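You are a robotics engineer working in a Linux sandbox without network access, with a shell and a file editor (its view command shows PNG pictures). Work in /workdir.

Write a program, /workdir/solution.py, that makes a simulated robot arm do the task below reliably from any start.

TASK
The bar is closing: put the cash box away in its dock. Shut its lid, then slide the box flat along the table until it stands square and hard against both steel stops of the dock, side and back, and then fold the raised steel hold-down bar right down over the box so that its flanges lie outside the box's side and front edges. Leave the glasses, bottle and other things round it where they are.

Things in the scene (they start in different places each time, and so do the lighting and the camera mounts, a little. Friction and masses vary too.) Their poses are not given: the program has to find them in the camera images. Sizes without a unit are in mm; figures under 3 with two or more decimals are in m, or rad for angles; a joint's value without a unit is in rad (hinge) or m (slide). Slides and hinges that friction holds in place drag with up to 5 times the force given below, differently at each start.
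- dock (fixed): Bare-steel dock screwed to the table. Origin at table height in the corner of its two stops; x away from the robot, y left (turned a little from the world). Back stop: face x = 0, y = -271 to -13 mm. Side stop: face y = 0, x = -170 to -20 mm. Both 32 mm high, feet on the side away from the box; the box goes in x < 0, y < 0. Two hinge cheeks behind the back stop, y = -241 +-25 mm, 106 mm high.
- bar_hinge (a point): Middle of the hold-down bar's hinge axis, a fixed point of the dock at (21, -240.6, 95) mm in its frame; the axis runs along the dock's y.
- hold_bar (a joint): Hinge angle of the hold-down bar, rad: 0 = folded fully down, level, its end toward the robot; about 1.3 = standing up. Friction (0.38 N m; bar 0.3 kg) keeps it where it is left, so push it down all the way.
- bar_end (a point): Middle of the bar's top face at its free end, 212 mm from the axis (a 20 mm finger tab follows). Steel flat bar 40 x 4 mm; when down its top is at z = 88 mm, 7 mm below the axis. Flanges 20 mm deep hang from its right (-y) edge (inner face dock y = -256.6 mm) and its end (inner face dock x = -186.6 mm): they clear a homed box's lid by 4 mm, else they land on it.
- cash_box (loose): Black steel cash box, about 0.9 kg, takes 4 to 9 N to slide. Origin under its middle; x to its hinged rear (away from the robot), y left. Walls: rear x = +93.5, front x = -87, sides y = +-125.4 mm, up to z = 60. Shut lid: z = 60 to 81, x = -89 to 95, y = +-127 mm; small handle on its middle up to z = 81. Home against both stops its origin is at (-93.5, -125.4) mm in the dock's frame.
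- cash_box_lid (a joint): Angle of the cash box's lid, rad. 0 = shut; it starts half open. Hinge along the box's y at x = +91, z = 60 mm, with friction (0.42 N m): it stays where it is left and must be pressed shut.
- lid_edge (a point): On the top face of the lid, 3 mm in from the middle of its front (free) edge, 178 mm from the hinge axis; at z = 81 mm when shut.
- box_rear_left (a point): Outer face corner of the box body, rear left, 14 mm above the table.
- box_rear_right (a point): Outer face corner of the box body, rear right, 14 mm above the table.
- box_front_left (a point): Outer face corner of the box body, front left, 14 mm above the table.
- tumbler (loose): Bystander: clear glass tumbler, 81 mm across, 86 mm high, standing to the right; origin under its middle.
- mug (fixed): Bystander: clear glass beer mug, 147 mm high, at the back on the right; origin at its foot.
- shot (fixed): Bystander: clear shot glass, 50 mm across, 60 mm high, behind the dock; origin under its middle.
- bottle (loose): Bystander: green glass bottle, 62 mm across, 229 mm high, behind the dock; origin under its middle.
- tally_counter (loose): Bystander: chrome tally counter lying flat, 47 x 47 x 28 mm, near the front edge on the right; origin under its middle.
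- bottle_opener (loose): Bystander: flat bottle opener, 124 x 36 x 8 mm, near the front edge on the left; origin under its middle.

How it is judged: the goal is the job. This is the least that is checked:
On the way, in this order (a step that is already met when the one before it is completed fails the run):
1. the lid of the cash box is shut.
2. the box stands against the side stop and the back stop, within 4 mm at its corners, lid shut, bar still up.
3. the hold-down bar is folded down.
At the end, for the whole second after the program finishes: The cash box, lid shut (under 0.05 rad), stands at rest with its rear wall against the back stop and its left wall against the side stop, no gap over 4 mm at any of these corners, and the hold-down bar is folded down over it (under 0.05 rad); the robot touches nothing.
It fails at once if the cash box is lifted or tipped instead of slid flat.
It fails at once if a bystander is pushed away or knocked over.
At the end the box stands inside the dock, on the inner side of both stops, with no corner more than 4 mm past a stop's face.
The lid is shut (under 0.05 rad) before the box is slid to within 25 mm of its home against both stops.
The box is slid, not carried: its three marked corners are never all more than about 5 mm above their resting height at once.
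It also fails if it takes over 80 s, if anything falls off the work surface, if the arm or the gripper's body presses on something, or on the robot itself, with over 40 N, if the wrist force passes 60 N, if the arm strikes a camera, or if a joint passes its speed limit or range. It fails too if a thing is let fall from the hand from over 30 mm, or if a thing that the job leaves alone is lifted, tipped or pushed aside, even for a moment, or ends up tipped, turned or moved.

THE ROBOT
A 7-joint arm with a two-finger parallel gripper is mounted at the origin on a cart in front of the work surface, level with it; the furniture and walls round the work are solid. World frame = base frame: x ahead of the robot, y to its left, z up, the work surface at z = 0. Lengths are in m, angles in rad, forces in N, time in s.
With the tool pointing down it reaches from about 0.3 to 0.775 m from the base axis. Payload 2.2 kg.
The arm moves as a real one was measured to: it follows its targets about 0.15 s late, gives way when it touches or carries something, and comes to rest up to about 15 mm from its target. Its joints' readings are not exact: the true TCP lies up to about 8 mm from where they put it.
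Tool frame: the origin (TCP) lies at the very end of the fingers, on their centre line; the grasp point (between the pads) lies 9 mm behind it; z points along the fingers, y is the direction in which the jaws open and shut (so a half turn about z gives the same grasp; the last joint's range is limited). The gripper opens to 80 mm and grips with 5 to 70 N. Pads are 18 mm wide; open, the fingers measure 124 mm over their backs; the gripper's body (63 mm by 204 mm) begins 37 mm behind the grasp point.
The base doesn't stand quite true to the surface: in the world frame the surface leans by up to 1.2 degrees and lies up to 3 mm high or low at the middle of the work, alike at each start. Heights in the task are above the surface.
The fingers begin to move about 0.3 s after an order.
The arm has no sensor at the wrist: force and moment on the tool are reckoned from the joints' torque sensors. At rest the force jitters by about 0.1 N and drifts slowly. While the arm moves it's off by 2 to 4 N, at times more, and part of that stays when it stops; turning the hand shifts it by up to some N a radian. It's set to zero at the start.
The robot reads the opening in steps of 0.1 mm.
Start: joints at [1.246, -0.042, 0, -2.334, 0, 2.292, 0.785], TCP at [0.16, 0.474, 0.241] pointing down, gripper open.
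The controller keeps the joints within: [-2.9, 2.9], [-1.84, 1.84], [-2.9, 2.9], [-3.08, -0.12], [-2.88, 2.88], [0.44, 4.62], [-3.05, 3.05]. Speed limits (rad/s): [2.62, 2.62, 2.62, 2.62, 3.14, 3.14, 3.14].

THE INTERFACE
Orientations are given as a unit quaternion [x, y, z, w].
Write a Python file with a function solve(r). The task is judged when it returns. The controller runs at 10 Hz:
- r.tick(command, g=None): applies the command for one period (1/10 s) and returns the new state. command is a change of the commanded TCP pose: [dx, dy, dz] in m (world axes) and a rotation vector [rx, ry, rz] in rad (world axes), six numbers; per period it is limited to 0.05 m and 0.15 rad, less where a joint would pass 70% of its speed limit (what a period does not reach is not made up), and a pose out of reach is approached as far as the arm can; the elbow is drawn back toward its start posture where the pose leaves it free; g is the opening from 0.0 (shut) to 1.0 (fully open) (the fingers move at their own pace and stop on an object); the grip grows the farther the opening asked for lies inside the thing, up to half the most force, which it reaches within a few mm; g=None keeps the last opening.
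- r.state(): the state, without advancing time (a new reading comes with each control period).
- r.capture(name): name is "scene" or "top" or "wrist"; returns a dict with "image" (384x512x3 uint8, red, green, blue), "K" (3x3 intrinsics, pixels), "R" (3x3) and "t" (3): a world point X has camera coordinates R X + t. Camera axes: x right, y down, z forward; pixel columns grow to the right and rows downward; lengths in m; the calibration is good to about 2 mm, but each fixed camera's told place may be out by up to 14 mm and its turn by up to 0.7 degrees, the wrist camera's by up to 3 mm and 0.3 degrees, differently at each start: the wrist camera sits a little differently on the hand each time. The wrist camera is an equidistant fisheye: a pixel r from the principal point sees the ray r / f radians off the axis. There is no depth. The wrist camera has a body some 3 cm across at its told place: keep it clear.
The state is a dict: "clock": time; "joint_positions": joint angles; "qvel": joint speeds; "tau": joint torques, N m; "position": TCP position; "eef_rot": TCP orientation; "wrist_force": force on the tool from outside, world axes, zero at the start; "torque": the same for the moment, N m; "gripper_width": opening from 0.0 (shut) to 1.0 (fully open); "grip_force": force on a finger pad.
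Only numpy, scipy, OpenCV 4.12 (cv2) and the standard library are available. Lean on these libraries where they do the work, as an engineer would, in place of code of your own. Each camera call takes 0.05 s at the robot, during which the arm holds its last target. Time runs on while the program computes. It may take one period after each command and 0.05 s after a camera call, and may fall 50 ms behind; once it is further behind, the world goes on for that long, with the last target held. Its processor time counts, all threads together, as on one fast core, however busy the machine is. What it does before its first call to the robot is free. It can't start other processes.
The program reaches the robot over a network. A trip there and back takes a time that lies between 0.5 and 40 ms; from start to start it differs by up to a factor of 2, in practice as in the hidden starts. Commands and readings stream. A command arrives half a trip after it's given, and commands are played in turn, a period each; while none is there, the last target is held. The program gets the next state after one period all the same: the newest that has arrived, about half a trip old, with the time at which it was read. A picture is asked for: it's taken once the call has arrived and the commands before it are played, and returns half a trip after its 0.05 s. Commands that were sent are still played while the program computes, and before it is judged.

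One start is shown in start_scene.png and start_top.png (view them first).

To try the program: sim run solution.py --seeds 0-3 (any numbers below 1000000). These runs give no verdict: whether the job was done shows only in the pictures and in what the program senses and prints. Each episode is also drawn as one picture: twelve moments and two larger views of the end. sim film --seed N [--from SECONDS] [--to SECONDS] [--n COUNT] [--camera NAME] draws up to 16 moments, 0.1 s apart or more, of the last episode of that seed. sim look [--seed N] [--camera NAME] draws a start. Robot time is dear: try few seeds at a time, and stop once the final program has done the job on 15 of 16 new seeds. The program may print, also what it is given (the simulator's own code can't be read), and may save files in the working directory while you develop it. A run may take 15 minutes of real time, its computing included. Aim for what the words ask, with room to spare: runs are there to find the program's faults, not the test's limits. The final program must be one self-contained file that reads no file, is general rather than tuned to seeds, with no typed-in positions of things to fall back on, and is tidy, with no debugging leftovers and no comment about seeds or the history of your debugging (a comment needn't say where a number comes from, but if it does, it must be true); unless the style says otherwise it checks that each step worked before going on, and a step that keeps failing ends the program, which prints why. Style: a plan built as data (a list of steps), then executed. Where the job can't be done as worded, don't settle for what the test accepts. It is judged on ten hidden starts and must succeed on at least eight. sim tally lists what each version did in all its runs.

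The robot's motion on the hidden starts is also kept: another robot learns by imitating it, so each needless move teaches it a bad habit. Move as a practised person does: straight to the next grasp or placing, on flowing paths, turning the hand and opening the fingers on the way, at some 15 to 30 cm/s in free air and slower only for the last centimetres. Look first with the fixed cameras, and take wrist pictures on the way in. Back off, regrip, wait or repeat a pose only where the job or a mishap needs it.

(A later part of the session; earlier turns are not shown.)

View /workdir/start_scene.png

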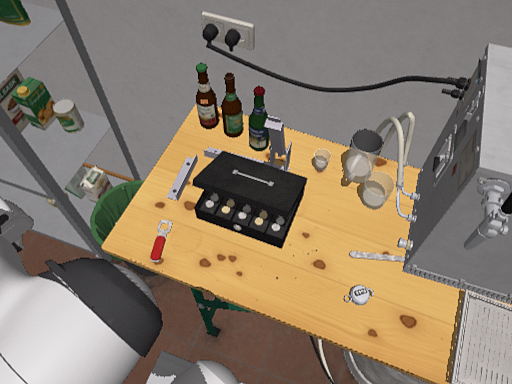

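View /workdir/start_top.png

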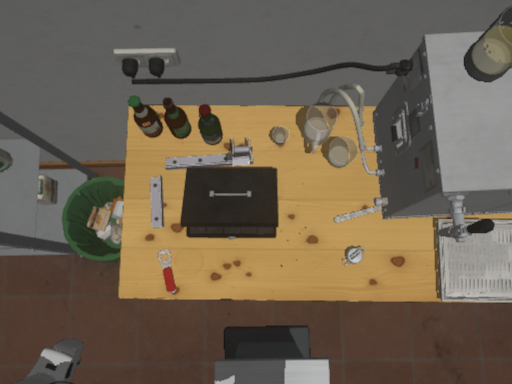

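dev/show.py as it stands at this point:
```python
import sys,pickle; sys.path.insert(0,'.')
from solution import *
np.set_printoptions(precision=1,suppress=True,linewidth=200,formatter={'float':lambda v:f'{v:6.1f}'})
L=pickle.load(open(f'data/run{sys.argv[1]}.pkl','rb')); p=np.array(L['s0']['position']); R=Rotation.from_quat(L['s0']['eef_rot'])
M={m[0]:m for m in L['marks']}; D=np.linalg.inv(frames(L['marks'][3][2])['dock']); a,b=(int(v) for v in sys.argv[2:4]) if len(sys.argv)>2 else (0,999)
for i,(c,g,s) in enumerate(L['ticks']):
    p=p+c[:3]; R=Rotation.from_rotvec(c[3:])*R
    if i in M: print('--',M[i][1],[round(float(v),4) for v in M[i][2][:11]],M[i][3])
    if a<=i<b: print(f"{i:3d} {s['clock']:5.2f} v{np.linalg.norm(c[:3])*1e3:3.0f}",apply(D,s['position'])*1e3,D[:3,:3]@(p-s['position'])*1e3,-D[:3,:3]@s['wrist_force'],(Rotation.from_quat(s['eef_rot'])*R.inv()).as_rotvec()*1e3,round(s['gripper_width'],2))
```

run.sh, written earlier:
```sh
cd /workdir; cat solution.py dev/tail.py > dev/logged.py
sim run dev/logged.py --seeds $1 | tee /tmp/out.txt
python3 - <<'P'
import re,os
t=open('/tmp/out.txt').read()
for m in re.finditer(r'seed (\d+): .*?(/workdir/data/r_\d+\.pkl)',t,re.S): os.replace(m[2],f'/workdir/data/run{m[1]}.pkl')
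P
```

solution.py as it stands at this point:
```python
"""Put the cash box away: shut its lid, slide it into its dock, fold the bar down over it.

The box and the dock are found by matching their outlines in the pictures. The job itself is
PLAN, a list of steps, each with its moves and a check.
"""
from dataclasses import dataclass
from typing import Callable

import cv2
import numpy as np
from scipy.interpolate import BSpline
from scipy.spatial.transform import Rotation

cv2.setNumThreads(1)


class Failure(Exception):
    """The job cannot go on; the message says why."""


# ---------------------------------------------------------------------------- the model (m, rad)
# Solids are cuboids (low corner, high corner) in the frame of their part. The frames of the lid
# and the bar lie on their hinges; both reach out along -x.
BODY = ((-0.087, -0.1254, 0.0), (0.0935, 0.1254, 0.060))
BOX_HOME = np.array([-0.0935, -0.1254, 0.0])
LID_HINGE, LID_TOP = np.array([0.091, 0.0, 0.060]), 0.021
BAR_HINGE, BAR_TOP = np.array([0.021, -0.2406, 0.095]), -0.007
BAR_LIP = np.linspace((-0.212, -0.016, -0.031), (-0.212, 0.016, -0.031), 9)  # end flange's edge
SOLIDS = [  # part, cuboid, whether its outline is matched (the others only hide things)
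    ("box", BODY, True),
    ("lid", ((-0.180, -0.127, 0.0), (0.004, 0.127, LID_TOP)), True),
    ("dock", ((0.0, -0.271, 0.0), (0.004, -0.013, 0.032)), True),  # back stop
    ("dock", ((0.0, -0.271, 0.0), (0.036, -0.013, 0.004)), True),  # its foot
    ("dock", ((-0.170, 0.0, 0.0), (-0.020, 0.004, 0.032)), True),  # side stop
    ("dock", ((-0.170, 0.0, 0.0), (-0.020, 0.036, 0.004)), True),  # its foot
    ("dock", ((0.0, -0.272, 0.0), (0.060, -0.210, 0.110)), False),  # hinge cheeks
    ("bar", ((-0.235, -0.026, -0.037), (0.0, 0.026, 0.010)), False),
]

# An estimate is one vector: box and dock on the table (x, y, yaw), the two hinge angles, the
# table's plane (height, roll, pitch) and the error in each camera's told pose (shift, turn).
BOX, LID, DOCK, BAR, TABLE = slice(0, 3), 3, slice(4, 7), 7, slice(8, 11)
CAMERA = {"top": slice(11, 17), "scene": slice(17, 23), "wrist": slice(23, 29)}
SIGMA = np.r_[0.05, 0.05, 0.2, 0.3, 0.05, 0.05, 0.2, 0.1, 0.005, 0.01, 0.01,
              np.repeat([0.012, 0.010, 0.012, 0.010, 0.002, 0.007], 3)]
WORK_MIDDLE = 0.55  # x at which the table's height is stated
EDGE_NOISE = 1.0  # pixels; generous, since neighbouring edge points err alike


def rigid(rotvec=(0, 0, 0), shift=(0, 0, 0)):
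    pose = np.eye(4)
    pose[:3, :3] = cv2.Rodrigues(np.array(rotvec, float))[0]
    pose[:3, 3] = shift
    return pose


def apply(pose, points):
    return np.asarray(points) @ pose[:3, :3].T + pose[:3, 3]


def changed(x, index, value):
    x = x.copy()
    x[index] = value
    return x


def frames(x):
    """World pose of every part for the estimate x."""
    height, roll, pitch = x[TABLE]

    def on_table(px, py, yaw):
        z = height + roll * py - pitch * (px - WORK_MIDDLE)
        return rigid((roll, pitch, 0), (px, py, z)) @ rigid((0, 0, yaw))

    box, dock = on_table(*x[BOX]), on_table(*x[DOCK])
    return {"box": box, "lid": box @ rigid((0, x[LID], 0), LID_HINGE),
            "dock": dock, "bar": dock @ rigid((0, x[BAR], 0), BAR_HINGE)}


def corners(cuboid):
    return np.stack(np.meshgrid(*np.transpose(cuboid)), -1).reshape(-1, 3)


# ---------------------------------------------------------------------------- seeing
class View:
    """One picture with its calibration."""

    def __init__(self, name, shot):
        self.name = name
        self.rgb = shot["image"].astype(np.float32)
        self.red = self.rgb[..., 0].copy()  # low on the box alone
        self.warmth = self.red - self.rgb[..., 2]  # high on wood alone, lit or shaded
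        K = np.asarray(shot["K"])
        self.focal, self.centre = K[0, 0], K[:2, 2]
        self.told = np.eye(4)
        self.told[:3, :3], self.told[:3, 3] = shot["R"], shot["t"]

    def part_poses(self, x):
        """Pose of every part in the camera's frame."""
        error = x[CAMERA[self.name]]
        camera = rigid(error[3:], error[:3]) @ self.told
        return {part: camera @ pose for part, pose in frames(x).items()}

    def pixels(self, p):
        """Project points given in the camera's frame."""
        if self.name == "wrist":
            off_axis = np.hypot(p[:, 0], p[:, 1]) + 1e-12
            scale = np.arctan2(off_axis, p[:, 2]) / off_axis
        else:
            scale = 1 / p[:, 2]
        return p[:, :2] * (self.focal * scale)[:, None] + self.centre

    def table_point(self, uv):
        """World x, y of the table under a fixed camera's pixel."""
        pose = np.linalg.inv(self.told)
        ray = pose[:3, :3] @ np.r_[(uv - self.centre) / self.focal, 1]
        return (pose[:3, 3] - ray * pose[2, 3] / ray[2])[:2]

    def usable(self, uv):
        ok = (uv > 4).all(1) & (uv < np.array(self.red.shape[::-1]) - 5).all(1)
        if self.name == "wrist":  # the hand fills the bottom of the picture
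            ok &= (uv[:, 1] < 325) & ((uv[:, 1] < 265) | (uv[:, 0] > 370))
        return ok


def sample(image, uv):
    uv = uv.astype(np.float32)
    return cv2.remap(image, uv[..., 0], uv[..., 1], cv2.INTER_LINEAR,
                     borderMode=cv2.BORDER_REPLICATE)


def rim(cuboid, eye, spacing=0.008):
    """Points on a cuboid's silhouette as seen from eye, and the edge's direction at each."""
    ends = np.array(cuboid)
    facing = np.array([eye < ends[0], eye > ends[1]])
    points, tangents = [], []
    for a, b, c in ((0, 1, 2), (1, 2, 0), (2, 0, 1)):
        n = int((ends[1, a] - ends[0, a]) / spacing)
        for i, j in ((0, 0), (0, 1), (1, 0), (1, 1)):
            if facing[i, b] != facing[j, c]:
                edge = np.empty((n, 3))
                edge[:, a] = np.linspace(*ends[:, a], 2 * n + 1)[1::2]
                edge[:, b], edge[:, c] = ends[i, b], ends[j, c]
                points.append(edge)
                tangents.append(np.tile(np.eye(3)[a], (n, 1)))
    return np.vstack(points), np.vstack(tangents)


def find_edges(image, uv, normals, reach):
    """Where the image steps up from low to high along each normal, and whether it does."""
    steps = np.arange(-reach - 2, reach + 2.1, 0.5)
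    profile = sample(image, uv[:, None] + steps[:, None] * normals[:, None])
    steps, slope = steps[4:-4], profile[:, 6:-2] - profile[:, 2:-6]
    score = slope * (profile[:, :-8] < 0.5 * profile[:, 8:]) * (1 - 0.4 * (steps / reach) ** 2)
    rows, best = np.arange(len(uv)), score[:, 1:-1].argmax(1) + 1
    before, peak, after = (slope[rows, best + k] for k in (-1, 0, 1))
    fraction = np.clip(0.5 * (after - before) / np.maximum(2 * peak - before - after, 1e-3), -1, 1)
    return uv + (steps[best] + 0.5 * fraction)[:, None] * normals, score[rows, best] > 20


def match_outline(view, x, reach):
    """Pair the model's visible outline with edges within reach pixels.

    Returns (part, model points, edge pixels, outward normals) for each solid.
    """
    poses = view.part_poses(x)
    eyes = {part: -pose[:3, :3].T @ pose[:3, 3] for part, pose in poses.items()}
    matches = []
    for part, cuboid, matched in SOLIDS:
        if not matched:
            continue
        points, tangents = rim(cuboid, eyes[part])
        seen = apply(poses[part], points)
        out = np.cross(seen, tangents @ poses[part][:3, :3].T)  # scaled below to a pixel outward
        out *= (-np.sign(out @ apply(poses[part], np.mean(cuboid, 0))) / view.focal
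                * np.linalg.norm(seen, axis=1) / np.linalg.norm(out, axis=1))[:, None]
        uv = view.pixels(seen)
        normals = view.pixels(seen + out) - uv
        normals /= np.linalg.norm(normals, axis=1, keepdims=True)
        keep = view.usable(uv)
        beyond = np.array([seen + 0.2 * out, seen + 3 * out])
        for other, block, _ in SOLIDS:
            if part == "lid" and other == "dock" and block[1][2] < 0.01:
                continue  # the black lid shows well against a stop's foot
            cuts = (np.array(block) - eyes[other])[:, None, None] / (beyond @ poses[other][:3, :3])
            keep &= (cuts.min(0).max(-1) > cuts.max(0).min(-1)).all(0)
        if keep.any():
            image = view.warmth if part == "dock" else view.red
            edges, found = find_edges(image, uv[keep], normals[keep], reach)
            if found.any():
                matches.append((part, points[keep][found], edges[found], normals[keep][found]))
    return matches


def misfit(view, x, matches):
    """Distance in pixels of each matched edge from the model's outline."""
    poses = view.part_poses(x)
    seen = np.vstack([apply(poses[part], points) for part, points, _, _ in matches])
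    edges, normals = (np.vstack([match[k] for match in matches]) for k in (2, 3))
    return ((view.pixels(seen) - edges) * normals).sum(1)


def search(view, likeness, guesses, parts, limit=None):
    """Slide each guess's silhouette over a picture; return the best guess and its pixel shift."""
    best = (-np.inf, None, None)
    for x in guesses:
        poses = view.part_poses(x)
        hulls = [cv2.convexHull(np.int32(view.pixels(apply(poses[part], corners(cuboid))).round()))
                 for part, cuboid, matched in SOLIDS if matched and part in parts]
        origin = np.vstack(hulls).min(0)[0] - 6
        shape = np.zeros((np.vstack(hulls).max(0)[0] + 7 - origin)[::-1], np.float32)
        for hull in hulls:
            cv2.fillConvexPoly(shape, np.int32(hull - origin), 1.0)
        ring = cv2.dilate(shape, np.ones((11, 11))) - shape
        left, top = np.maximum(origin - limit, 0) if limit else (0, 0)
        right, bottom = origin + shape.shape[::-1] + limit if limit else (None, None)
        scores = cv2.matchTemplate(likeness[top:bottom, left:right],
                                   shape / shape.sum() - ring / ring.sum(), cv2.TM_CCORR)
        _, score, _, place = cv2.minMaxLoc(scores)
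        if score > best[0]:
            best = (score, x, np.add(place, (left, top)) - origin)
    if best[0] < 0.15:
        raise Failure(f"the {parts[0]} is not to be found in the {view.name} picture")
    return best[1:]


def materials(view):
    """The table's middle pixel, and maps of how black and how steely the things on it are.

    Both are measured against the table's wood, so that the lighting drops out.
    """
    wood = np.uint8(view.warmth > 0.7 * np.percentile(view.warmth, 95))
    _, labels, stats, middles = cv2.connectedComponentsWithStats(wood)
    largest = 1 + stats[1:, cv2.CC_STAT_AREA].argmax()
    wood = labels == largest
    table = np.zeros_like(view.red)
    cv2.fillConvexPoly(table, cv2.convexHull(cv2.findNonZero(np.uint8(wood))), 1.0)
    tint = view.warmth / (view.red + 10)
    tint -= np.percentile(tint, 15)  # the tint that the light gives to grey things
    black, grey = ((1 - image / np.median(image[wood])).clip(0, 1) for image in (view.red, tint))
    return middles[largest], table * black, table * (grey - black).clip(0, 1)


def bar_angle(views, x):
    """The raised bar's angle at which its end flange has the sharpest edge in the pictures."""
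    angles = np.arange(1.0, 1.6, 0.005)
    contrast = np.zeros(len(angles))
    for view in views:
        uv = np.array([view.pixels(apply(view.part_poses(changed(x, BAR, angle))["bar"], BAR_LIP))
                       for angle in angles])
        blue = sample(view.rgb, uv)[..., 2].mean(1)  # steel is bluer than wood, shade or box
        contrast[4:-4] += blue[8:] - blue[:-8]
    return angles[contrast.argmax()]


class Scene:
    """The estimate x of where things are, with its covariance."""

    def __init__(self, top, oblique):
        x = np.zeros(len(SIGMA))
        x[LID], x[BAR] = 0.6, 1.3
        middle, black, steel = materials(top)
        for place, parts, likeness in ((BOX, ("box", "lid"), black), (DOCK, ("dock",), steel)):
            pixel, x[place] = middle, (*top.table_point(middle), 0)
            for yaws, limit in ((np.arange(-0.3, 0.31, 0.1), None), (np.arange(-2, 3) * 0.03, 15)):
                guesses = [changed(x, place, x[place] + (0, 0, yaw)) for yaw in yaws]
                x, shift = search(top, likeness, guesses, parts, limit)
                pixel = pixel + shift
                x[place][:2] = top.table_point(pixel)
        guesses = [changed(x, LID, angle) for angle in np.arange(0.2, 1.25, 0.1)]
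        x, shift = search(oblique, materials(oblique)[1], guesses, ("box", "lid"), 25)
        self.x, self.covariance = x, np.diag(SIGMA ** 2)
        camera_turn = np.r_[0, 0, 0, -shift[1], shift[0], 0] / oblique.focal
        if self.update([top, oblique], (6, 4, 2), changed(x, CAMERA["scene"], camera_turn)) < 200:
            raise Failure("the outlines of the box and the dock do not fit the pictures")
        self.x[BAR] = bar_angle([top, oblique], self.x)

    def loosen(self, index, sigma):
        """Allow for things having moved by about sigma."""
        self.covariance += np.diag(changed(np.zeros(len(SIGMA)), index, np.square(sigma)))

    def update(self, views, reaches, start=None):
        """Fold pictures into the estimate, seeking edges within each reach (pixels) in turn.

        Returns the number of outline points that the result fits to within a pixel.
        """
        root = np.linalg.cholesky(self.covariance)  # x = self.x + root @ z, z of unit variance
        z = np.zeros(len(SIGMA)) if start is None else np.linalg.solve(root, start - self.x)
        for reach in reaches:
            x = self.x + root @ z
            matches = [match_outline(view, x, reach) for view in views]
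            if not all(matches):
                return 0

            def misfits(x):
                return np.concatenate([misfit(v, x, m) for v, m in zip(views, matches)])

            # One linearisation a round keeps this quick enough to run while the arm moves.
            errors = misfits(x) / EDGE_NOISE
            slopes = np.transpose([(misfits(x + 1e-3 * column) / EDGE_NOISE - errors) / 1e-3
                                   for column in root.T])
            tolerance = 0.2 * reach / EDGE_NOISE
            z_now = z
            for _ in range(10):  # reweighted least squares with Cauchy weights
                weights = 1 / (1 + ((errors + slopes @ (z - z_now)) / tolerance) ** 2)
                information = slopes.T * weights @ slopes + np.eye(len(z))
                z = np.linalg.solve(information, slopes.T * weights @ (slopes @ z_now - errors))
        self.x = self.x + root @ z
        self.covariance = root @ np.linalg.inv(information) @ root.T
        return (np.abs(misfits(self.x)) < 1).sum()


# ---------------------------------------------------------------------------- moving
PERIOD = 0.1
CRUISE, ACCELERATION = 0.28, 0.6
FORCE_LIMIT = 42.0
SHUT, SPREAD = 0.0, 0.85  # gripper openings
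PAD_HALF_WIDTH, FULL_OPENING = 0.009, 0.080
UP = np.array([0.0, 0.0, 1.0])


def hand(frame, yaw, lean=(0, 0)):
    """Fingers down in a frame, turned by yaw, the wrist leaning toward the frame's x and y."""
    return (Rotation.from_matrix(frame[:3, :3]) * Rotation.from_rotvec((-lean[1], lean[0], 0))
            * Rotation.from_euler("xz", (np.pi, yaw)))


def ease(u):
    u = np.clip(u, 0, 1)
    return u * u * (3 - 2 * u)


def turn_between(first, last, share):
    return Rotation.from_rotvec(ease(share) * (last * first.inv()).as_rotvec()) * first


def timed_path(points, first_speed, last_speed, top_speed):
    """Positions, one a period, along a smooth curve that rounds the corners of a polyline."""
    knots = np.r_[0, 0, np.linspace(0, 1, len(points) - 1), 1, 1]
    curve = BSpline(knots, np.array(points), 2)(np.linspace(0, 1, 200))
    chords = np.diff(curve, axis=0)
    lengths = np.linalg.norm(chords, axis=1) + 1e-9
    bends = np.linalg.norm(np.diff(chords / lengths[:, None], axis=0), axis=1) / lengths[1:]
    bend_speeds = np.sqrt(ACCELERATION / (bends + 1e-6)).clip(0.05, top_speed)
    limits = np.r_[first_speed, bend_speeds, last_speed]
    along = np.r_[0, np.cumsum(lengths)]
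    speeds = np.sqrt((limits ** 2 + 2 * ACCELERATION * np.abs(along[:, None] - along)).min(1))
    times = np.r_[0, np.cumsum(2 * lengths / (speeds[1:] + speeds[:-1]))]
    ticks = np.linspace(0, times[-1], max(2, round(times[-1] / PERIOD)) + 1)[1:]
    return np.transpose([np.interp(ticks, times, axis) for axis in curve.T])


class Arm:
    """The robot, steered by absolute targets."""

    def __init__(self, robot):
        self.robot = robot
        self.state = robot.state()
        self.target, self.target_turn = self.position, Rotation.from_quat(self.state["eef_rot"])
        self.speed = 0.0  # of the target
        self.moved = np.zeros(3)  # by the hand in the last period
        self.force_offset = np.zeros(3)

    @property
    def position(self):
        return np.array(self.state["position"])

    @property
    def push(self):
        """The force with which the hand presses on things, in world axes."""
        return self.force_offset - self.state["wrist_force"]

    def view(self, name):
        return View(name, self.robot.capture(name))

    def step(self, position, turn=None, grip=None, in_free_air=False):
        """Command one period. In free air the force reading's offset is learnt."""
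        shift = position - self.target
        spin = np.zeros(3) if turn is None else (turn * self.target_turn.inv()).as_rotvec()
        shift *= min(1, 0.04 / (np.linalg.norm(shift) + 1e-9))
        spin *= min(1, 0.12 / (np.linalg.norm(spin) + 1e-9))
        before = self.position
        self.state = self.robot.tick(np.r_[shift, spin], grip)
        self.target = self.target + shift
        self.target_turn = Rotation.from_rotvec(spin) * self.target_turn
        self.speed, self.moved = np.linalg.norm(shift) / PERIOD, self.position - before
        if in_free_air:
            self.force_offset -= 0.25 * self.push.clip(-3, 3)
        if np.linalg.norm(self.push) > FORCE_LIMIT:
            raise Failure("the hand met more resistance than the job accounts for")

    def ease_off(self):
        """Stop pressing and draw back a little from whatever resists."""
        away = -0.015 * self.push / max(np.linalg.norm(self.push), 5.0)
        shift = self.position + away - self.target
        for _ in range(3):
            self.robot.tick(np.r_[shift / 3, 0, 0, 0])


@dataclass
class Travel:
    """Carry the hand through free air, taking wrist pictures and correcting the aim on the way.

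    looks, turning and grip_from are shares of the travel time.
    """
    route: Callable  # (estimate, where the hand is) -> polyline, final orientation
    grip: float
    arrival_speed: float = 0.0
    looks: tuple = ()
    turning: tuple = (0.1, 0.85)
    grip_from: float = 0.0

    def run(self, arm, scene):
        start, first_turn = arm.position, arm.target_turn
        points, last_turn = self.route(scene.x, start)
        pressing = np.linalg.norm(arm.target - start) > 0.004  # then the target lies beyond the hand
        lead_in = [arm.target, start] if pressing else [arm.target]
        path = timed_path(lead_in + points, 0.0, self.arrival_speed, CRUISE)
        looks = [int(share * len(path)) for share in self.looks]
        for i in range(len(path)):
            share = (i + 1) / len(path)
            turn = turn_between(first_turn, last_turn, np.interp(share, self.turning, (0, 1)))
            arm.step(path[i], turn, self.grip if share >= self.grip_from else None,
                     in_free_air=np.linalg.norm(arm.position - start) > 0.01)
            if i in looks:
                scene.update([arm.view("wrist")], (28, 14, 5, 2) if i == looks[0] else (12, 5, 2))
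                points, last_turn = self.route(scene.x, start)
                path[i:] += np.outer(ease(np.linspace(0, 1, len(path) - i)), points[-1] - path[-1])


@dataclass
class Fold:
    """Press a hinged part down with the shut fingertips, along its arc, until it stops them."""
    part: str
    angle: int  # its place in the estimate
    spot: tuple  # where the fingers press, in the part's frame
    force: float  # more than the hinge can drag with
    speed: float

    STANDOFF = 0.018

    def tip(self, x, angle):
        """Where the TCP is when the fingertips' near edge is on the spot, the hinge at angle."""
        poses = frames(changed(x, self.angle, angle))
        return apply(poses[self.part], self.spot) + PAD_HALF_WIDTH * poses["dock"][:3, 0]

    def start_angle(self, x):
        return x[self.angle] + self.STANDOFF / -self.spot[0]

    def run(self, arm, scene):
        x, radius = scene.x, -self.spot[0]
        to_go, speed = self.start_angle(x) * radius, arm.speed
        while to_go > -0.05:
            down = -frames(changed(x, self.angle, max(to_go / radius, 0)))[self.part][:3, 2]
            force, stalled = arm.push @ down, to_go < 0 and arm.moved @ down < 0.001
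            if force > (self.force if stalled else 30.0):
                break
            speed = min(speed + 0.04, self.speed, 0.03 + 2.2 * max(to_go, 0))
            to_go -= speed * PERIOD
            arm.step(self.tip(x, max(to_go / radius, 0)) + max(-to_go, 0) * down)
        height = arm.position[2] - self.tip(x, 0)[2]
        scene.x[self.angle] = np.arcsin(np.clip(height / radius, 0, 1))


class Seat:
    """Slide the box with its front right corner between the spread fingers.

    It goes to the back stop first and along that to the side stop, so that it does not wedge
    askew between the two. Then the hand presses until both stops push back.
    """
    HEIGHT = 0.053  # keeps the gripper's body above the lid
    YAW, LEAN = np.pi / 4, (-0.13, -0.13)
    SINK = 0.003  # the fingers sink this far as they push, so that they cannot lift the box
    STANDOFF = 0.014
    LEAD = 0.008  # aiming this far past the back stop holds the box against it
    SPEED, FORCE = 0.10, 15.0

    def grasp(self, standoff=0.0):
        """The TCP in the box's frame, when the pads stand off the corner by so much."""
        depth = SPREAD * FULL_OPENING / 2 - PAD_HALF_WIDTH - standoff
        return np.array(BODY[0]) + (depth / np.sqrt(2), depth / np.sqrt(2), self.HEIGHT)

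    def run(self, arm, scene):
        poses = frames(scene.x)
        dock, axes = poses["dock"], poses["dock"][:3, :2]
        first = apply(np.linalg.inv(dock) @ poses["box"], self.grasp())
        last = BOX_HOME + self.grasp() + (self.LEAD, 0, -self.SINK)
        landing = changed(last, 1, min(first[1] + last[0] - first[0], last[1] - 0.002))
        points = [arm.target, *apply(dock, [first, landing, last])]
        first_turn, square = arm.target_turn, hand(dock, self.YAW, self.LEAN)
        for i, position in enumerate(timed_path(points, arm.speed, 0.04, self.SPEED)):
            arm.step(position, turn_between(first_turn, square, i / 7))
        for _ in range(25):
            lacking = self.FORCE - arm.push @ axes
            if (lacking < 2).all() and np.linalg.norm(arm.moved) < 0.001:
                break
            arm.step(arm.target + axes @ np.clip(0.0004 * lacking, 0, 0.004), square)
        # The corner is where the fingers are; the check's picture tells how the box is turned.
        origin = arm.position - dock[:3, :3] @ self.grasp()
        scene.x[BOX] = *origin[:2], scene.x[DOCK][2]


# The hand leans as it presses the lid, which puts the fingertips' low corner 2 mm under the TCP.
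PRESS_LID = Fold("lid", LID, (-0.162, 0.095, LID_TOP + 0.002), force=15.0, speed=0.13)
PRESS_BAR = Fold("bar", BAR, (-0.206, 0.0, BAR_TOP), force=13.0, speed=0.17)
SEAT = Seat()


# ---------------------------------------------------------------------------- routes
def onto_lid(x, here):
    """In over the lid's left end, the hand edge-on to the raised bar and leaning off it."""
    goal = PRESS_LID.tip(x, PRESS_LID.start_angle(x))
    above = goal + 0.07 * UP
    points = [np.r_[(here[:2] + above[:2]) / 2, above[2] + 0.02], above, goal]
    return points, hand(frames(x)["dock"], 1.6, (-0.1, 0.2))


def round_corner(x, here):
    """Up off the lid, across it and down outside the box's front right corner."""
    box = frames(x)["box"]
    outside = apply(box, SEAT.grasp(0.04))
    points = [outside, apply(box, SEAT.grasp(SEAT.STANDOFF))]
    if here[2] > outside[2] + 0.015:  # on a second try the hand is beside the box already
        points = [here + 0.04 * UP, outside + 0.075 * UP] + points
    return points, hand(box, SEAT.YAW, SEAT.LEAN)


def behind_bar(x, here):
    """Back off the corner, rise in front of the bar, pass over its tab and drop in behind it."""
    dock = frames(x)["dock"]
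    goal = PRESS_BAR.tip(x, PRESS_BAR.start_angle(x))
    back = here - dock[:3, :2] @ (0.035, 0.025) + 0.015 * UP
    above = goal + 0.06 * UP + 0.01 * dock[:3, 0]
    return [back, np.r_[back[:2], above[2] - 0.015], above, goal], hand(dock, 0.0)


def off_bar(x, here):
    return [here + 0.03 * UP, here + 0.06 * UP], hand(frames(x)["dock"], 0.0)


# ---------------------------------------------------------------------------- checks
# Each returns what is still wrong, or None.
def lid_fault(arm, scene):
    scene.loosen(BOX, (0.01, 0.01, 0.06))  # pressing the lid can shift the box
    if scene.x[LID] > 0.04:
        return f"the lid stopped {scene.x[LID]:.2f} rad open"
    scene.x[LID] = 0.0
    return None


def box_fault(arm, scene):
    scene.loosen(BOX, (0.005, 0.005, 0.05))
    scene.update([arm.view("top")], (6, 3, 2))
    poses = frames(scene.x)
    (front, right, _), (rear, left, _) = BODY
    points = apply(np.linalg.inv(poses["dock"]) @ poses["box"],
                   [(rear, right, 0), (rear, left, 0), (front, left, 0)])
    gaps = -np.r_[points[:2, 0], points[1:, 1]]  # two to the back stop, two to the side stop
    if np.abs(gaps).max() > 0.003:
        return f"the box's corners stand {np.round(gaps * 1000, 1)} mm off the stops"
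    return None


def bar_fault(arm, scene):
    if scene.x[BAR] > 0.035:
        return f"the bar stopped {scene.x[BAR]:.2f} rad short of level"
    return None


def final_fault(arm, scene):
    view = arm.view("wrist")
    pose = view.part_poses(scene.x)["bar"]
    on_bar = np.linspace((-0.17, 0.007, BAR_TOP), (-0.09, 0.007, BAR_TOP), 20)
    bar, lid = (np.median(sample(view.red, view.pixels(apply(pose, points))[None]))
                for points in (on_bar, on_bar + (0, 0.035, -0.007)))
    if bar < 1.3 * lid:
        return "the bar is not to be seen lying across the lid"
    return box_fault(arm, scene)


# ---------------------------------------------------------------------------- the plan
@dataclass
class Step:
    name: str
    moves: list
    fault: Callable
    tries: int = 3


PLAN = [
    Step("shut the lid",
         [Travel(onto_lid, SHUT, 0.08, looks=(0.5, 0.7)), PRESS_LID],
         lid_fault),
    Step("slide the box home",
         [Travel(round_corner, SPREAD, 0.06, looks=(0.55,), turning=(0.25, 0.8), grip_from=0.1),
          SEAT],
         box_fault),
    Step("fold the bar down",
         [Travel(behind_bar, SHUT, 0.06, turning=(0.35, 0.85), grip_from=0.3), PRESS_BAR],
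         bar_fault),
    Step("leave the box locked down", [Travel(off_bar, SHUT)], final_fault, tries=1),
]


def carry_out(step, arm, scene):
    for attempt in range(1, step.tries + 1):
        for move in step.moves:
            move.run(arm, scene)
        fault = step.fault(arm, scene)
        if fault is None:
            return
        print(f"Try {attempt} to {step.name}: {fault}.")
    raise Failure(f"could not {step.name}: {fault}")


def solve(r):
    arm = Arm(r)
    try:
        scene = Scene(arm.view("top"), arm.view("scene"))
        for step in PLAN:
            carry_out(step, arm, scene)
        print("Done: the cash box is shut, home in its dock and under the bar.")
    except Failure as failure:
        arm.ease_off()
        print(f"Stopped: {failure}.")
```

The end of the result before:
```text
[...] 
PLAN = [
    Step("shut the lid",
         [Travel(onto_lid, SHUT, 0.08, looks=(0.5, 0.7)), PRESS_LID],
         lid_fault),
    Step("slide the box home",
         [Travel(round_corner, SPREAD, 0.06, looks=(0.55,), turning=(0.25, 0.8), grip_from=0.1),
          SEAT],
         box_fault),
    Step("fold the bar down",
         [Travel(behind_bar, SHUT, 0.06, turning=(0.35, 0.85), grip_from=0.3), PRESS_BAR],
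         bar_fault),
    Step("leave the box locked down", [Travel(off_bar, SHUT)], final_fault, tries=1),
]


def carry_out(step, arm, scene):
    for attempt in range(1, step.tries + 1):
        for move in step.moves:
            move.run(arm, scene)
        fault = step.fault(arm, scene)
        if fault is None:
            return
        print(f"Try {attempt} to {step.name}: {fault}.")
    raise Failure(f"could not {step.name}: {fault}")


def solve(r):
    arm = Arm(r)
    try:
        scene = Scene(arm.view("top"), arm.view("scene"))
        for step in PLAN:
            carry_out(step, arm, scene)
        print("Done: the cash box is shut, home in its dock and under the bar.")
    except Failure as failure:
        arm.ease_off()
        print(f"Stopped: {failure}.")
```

```bash
cd /workdir; python3 - <<'E'
s=open('solution.py').read()
s=s.replace("0.004  # then the target lies beyond the hand","0.004  # the target lies beyond the hand")
s=s.replace("import Rotation\n","import Rotation, Slerp\n")
s=s.replace("return Rotation.from_rotvec(ease(share) * (last * first.inv()).as_rotvec()) * first","return Slerp((0, 1), Rotation.concatenate([first, last]))(ease(share))")
s=s.replace('''    STANDOFF = 0.018
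''','''    STANDOFF = 0.018
    BLOCKED = 30.0  # a force that ends the stroke wherever it is met
''').replace("else 30.0)","else self.BLOCKED)")
s=s.replace("# reweighted least squares with Cauchy weights","# Cauchy weights on the edges, none on the prior")
open('solution.py','w').write(s)
E
awk 'length>100' solution.py; bash dev/run.sh 20-22; python3 dev/ana.py 20 21 22; python3 dev/show.py 21 56 135
```

```text
seed 20: ran (16.57 s, 0.08 s of it while the program computed)
  peaks (forces smoothed over 0.04 s; joint_speed as a share of its limit): {'wrist_N': 23.77, 'joint_speed': 0.48}
  printed:
    lid_fault lid 0.000 bar 1.320 [ 28.8  52.7 160.4 177.6] [ 28.8  52.7 160.4 177.6] [  5.    1.8 -15.3] [532, 185, 206]
    box_fault lid -0.001 bar 1.320 [3.6 3.6 0.6 0.6] [0.7 0.4 1.1 0.9] [16.1 13.8 -6. ] [47, 129]
    bar_fault lid -0.000 bar 0.000 [0.7 0.4 1.1 0.9] [0.7 0.4 1.1 0.9] [  4.3  -0.3 -15. ] []
    final_fault lid -0.000 bar 0.000 [0.7 0.4 1.1 0.9] [1.  0.4 1.3 0.8] [ 0.2  0.6 -0.7] [122]
    Done: the cash box is shut, home in its dock and under the bar.
    /workdir/data/r_53142794.pkl
seed 21: ran (16.21 s, 0.12 s of it while the program computed)
  peaks (forces smoothed over 0.04 s; joint_speed as a share of its limit): {'wrist_N': 28.1, 'joint_speed': 0.48}
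  printed:
    lid_fault lid 0.000 bar 1.365 [45.4 26.2 75.9 62.1] [45.4 26.2 75.9 62.1] [  2.3   1.1 -17.2] [416, 164, 167]
    box_fault lid 0.000 bar 1.365 [ 0.5  0.5 -0.1 -0.1] [0.1 0.3 0.7 0.9] [ 18.8  13.8 -10.2] [42, 129]
    bar_fault lid 0.000 bar 0.000 [0.1 0.3 0.7 0.9] [0.1 0.3 0.7 0.9] [  0.4   2.1 -13.7] []
    final_fault lid 0.000 bar 0.000 [0.1 0.3 0.7 0.9] [ 0.   0.2 -4.7 -4.5] [-0.5 -1.1  0.5] [115]
    Try 1 to leave the box locked down: the box's corners stand [ 0.   0.2 -4.7 -4.5] mm off the stops.
    Stopped: could not leave the box locked down: the box's corners stand [ 0.   0.2 -4.7 -4.5] mm off the stops.
    /workdir/data/r_55803395.pkl
seed 22: ran (15.34 s, 0.07 s of it while the program computed)
  peaks (forces smoothed over 0.04 s; joint_speed as a share of its limit): {'wrist_N': 24.94, 'joint_speed': 0.48}
  printed:
    lid_fault lid 0.002 bar 1.340 [30.8 47.5 61.5 73.5] [30.8 47.5 61.5 73.5] [  3.    1.4 -16.5] [484, 146, 167]
    box_fault lid 0.003 bar 1.340 [ 1.6  1.6 -0.5 -0.5] [0.9 0.9 0.9 0.9] [16.5 13.3 -5.5] [50, 130]
    bar_fault lid 0.003 bar 0.006 [0.9 0.9 0.9 0.9] [0.9 0.9 0.9 0.9] [  1.9  -0.4 -13.3] []
    final_fault lid 0.003 bar 0.006 [0.9 0.9 0.9 0.9] [0.4 0.9 0.8 1.2] [-0.1 -0.1 -0.7] [125]
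    Done: the cash box is shut, home in its dock and under the bar.
    /workdir/data/r_57409686.pkl
seed 20 drawn, picture: /workdir/pics/film_26_20.png
seed 21 drawn, picture: /workdir/pics/film_26_21.png
seed 22 drawn, picture: /workdir/pics/film_26_22.png
3 run
20 toLid:body-bar=-1 toLid:fing-box=28 lid:body-bar=-0 toCorner:body-box=27 toCorner:fing-box=13 toBar:fing-bar=17
   box shift [-2.9  0.6 24.4] seat z 49.9 53.3 fz -12.5 1.0 bar r 198.0 207.0 y 3.0 ticks [25 17 20 25 26 27  7]
21 toLid:fing-box=27 toCorner:fing-box=17 toBar:fing-bar=16
   box shift [-3.6  2.5 29. ] seat z 51.8 54.4 fz -12.7 1.8 bar r 198.0 206.0 y 2.0 ticks [23 20 21 16 26 27 10]
22 toCorner:body-box=26 toCorner:fing-box=14 toBar:fing-bar=17
   box shift [-2.6  2.1 12. ] seat z 51.3 53.9 fz -7.4 0.9 bar r 198.0 206.0 y 2.0 ticks [22 15 21 18 26 26  7]
-- Travel [0.5648, 0.1409, -0.1453, 0.7407, 0.7065, 0.3258, -0.0661, 1.365, 0.0007, -0.0013, -0.0002] [   0.0    0.0    0.0]
-- Fold [0.5615, 0.1299, -0.1497, 0.7472, 0.7043, 0.3137, -0.0729, 1.365, 0.0017, -0.0045, -0.0056] [   1.2    0.2    0.7]
-- Travel [0.5615, 0.1299, -0.1497, 0.0, 0.7043, 0.3137, -0.0729, 1.365, 0.0017, -0.0045, -0.0056] [   1.2    0.2    0.7]
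 56  6.12 v 23 [-217.9 -268.1  118.5] [ -12.6  -30.5   -2.1] [  -1.4   -0.8   -2.1] [ -92.0   44.9  160.6] 0.85
 57  6.22 v 17 [-224.4 -286.8  115.2] [  -9.7  -26.5   -6.7] [  -0.9   -0.7    0.1] [ -76.1   43.4  142.6] 0.85
 58  6.33 v 12 [-230.4 -308.3  109.2] [  -5.6  -12.3  -10.0] [  -0.6    0.9    1.2] [ -54.3   38.3  104.7] 0.85
 59  6.42 v 12 [-236.0 -321.7  103.7] [  -0.5   -0.7  -15.9] [  -0.5    1.2    0.7] [ -24.7   29.8   54.7] 0.85
 60  6.53 v 16 [-239.5 -324.4   97.7] [   4.4    3.5  -25.7] [  -1.7    1.1   -0.6] [  -1.3   21.4   20.4] 0.85
 61  6.62 v 13 [-241.8 -321.6   88.0] [  11.2    4.6  -27.7] [   0.0    0.3   -0.3] [   8.8   15.6    6.3] 0.85
 62  6.72 v 11 [-242.4 -317.7   75.1] [  18.6    6.6  -20.8] [   0.5   -0.2   -1.9] [   7.7   14.5    3.1] 0.85
 63  6.83 v  9 [-237.3 -312.8   63.7] [  20.1    7.5  -10.7] [  -0.2   -0.2    0.3] [   3.8   15.5    2.9] 0.85
-- Seat [0.5579, 0.1324, -0.1207, 0.0004, 0.7041, 0.3137, -0.0735, 1.365, 0.0017, -0.0059, -0.0055] [   0.5   -0.1    0.4]
 64  6.92 v 10 [-228.4 -307.4   56.5] [  18.4    8.8   -3.6] [  -1.9   -0.3    0.2] [   2.1   14.5    9.5] 0.85
 65  7.03 v 10 [-218.8 -302.1   54.0] [  16.0   10.4   -1.3] [  -1.3    0.5   -0.5] [   3.8    8.8   12.9] 0.85
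 66  7.12 v 10 [-209.8 -296.5   54.5] [  14.1   11.9   -2.2] [  -2.1    2.3   -2.1] [   5.1    0.4    9.1] 0.85
 67  7.22 v 10 [-203.8 -292.4   54.4] [  15.2   14.7   -2.5] [  -1.4    1.7   -0.1] [   3.0   -2.8   -0.1] 0.85
 68  7.33 v 10 [-197.4 -287.0   54.2] [  15.8   16.3   -2.7] [  -1.7    2.4    1.8] [  -0.0   -6.5   -5.7] 0.85
 69  7.42 v 10 [-190.1 -279.8   54.0] [  15.5   16.3   -2.8] [  -2.0    2.6   -0.0] [  -2.6  -11.8   -7.2] 0.85
 70  7.53 v 10 [-182.5 -272.2   53.6] [  14.6   16.1   -2.9] [  -0.7    3.2   -1.2] [  -4.5  -17.0   -4.2] 0.85
 71  7.62 v 10 [-175.4 -264.7   53.5] [  13.7   16.4   -3.1] [  -0.2    2.4   -1.7] [  -4.6  -19.3    2.4] 0.85
 72  7.72 v 10 [-168.9 -257.2   53.4] [  12.3   17.4   -3.3] [  -0.3    2.4   -1.8] [  -3.7  -19.8    8.7] 0.85
 73  7.83 v  7 [-164.8 -249.3   52.9] [  10.0   16.2   -2.9] [   4.8    2.5   -5.5] [  -1.4  -15.2   11.6] 0.85
 74  7.92 v  6 [-163.9 -242.5   52.4] [  13.0   13.3   -2.4] [   4.2    2.6   -2.4] [  -0.5  -10.8    8.5] 0.85
 75  8.03 v  6 [-163.6 -238.2   52.3] [  16.7   13.0   -2.3] [   8.7    5.5   -4.5] [  -1.1   -7.5    8.0] 0.85
 76  8.12 v  4 [-163.5 -236.0   52.3] [  18.9   14.7   -2.3] [  12.8    7.3   -6.0] [  -1.5   -1.1    9.3] 0.85
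 77  8.22 v  3 [-163.3 -234.3   52.3] [  19.5   16.1   -2.3] [  14.4    7.4   -6.1] [  -2.1    5.6   11.2] 0.85
 78  8.32 v  3 [-163.4 -233.1   52.2] [  19.6   18.0   -2.2] [  16.1   13.0   -9.1] [  -3.8    9.0   11.4] 0.85
 79  8.43 v  1 [-163.4 -233.1   52.2] [  19.6   18.7   -2.2] [  17.2   15.3  -10.5] [  -6.3   10.0   10.8] 0.85
-- Travel [0.6014, 0.1948, -0.0726, 0.0003, 0.7041, 0.3138, -0.0735, 1.365, 0.0018, -0.006, -0.0052] [   0.5   -0.1    0.4]
 80  8.58 v  3 [-163.4 -233.0   52.2] [  17.4   16.6   -1.9] [  18.2   16.1  -12.6] [  -9.2   11.2   10.3] 0.85
 81  8.68 v  9 [-163.4 -233.2   52.1] [  10.8   10.7   -0.9] [  17.7   14.1  -12.7] [ -10.2   11.7   10.6] 0.85
 82  8.78 v 15 [-163.6 -233.4   52.0] [  -0.3    1.1    1.8] [  12.4    9.6  -11.2] [  -9.6   12.4   10.2] 0.85
 83  8.88 v 15 [-164.1 -233.8   51.9] [ -11.3   -7.8    5.6] [   0.4    1.7   -2.8] [  -5.2   13.9    7.4] 0.85
 84  8.98 v  9 [-166.5 -235.6   51.1] [ -16.1  -11.3    9.8] [  -2.1   -2.5   -0.1] [   0.1   15.4    1.6] 0.85
 85  9.08 v 11 [-173.0 -241.6   50.3] [ -14.8   -9.0   19.4] [  -1.8   -1.4    1.0] [   1.7   18.4   -8.7] 0.85
 86  9.18 v 17 [-178.9 -247.3   54.1] [ -12.9   -6.3   31.8] [  -2.4   -1.6    1.0] [   2.6   18.3  -15.1] 0.85
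 87  9.28 v 23 [-180.3 -250.8   65.7] [ -14.3   -5.1   43.0] [  -2.8    0.3    1.3] [   1.5    3.8  -12.5] 0.85
 88  9.38 v 28 [-179.6 -251.5   84.8] [ -16.8   -5.9   51.6] [  -2.8   -0.8   -1.5] [   1.0  -18.5    0.4] 0.85
 89  9.48 v 28 [-179.4 -251.8  110.3] [ -17.9   -6.5   54.2] [  -2.4   -0.5   -0.7] [   4.2  -29.6   20.8] 0.85
 90  9.58 v 28 [-179.4 -253.1  141.0] [ -18.1   -5.6   51.6] [  -1.1   -0.4   -0.5] [   9.1  -38.4   54.9] 0.78
 91  9.68 v 28 [-181.2 -254.3  173.1] [ -15.9   -4.6   47.6] [  -2.8   -2.4   -1.2] [  13.8  -46.2   93.5] 0.67
 92  9.78 v 28 [-185.5 -254.7  203.2] [  -8.8   -4.1   45.6] [   0.2    0.2    1.0] [  16.8  -53.7  128.9] 0.54
 93  9.88 v 28 [-188.5 -254.1  232.2] [   0.3   -4.4   43.9] [  -1.4   -1.1    1.2] [  19.3  -61.3  157.7] 0.42
 94  9.98 v 28 [-187.5 -253.6  261.4] [   9.9   -4.1   40.2] [  -2.7   -1.1    0.7] [  21.7  -69.0  178.5] 0.29
 95 10.08 v 25 [-182.1 -253.6  290.0] [  18.9   -2.8   31.6] [  -0.3   -0.7   -0.8] [  23.8  -76.2  190.5] 0.17
 96 10.18 v 23 [-173.0 -254.2  315.4] [  27.5   -0.7   20.9] [  -1.0    0.5   -1.0] [  24.9  -81.9  193.7] 0.05
 97 10.28 v 24 [-161.1 -254.3  335.8] [  37.5    1.4   10.6] [  -1.3   -0.5    0.3] [  24.8  -85.9  188.4] 0.01
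 98 10.38 v 27 [-144.6 -253.2  349.5] [  47.6    2.6    2.0] [  -0.3   -0.6   -1.3] [  23.6  -87.0  175.2] 0.01
 99 10.48 v 28 [-122.4 -251.4  357.0] [  53.3    3.4   -4.5] [  -0.4    1.7   -0.4] [  21.9  -84.5  153.4] 0.01
100 10.58 v 27 [ -95.4 -249.0  358.8] [  53.1    3.5   -8.8] [  -1.1   -0.3   -0.8] [  20.0  -77.8  123.3] 0.01
101 10.68 v 21 [ -66.9 -246.2  355.7] [  44.8    2.8  -12.1] [  -1.3   -0.1   -1.8] [  18.0  -66.1   84.7] 0.01
102 10.78 v 16 [ -40.9 -243.6  348.0] [  31.7    1.6  -13.8] [  -1.6    0.4   -2.4] [  16.4  -51.7   49.3] 0.01
103 10.88 v 14 [ -20.9 -241.6  336.8] [  18.8    0.5  -14.8] [  -2.4    1.2   -1.1] [  15.4  -39.4   32.1] 0.01
104 10.98 v 14 [  -8.0 -240.0  323.8] [   7.7   -0.6  -16.0] [  -1.3    0.2   -1.3] [  14.8  -29.8   25.6] 0.01
105 11.08 v  9 [  -2.6 -239.1  310.1] [   1.4   -1.4  -11.3] [  -1.4    0.2   -1.0] [  13.6  -16.4   23.1] 0.01
-- Fold [0.6014, 0.1948, -0.0726, 0.0003, 0.7041, 0.3138, -0.0735, 1.365, 0.0018, -0.006, -0.0052] [   1.4   -0.4    1.2]
106 11.18 v 13 [  -2.5 -239.1  298.5] [ -11.6   -1.4   -2.1] [  -1.0    0.2    0.4] [  11.9   -0.3   21.8] 0.01
107 11.28 v 17 [  -4.4 -239.3  293.0] [ -26.1   -1.2   -0.9] [  -3.0   -0.5   -1.0] [  10.9    9.5   20.6] 0.01
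108 11.38 v 17 [ -11.9 -239.6  289.4] [ -34.6   -0.9   -3.0] [  -3.5    0.3   -0.2] [   9.7   21.8   19.4] 0.01
109 11.48 v 17 [ -24.6 -238.9  285.4] [ -37.5   -1.6   -6.0] [  -6.3    2.7   -2.1] [   8.7   28.9   18.9] 0.01
110 11.58 v 17 [ -36.7 -239.1  281.7] [ -40.2   -1.4  -10.5] [  -6.9   -0.7   -2.4] [   7.8   20.5   18.4] 0.01
111 11.68 v 17 [ -52.1 -239.1  275.6] [ -39.0   -1.4  -13.8] [  -4.9    1.6   -2.6] [   7.8   20.1   18.1] 0.01
112 11.78 v 17 [ -68.4 -239.2  267.3] [ -36.0   -1.3  -16.1] [  -7.0    1.5   -3.5] [   7.8   21.6   17.9] 0.01
113 11.88 v 17 [ -84.1 -239.3  257.5] [ -32.8   -1.2  -17.8] [  -3.4    1.2   -4.3] [   7.6   22.7   17.8] 0.01
114 11.98 v 17 [ -98.8 -239.3  246.4] [ -29.5   -1.2  -19.3] [  -4.0    2.4   -3.2] [   7.5   23.4   17.6] 0.01
115 12.08 v 17 [-112.2 -239.4  234.0] [ -26.4   -1.1  -20.5] [  -4.0    0.5   -4.0] [   7.4   23.6   17.4] 0.01
116 12.18 v 17 [-124.3 -239.4  220.8] [ -23.5   -1.1  -21.5] [  -4.5   -1.0   -2.9] [   7.4   23.2   17.2] 0.01
117 12.28 v 17 [-135.1 -239.4  206.6] [ -20.7   -1.1  -22.3] [  -4.1   -0.3   -3.3] [   7.6   22.3   16.9] 0.01
118 12.38 v 17 [-144.5 -239.6  192.0] [ -18.0   -1.0  -23.4] [  -5.6   -1.3   -0.2] [   7.9   20.1   16.5] 0.01
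119 12.48 v 17 [-152.2 -239.7  178.6] [ -15.7   -0.8  -26.1] [  -8.3   -2.4   -2.4] [   9.1   12.0   15.9] 0.01
120 12.58 v 17 [-159.4 -240.0  164.8] [ -12.6   -0.5  -28.8] [  -7.5    0.1   -4.1] [   9.6    7.9   15.4] 0.01
121 12.68 v 14 [-165.4 -240.3  149.9] [  -8.9   -0.2  -27.3] [  -4.0   -0.6   -3.5] [   9.7    5.9   15.1] 0.01
122 12.78 v 11 [-169.4 -240.4  134.9] [  -6.0   -0.1  -22.9] [  -5.1   -1.9   -4.2] [   9.5    4.8   14.9] 0.01
123 12.88 v  8 [-171.6 -240.4  122.0] [  -4.3   -0.1  -18.2] [  -2.5    0.5   -3.9] [   9.3    5.1   14.8] 0.01
124 12.98 v  6 [-172.7 -240.5  112.2] [  -3.4   -0.1  -14.9] [  -3.4   -0.8   -3.1] [   9.2    6.4   14.7] 0.01
125 13.08 v  5 [-173.3 -240.4  105.0] [  -2.8   -0.1  -12.7] [  -4.0    0.3   -4.3] [   9.1    7.5   14.6] 0.01
126 13.18 v  4 [-173.6 -240.5   99.7] [  -2.4   -0.1  -11.3] [  -3.7    0.8   -3.5] [   9.0    8.0   14.8] 0.01
127 13.28 v  3 [-173.6 -240.4   95.6] [  -2.3   -0.1  -10.3] [  -2.8    0.9   -4.0] [   9.0    7.7   15.2] 0.01
128 13.38 v  3 [-173.7 -240.4   92.4] [  -2.3   -0.1  -10.1] [  -3.6    1.0   -3.8] [   8.9    7.2   15.7] 0.01
129 13.48 v  3 [-173.7 -240.4   89.7] [  -2.3   -0.1  -10.4] [  -3.6    0.8   -3.6] [   9.0    6.3   15.9] 0.01
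130 13.58 v  3 [-173.6 -240.4   88.2] [  -2.4   -0.1  -11.9] [   0.2    2.6  -10.8] [   9.2    5.3   15.4] 0.01
131 13.68 v  3 [-173.6 -240.4   88.1] [  -2.3   -0.1  -14.8] [  -1.8    1.8  -12.9] [   9.1    5.4   15.1] 0.01
132 13.78 v  3 [-173.7 -240.5   88.1] [  -2.3   -0.1  -17.8] [  -1.3    2.5  -14.8] [   9.2    5.1   15.0] 0.01
-- Travel [0.6014, 0.1948, -0.0726, 0.0003, 0.7041, 0.3138, -0.0735, 0.0, 0.0018, -0.006, -0.0052] [   1.4   -0.4    1.2]
133 13.88 v  3 [-173.7 -240.5   88.0] [  -1.9   -0.1  -14.5] [   0.1    3.0  -19.0] [   9.3    4.4   14.7] 0.01
134 13.98 v 10 [-173.7 -240.4   88.0] [  -0.9   -0.1   -5.1] [  -0.0    2.9  -17.7] [   9.3    4.3   14.7] 0.01
```

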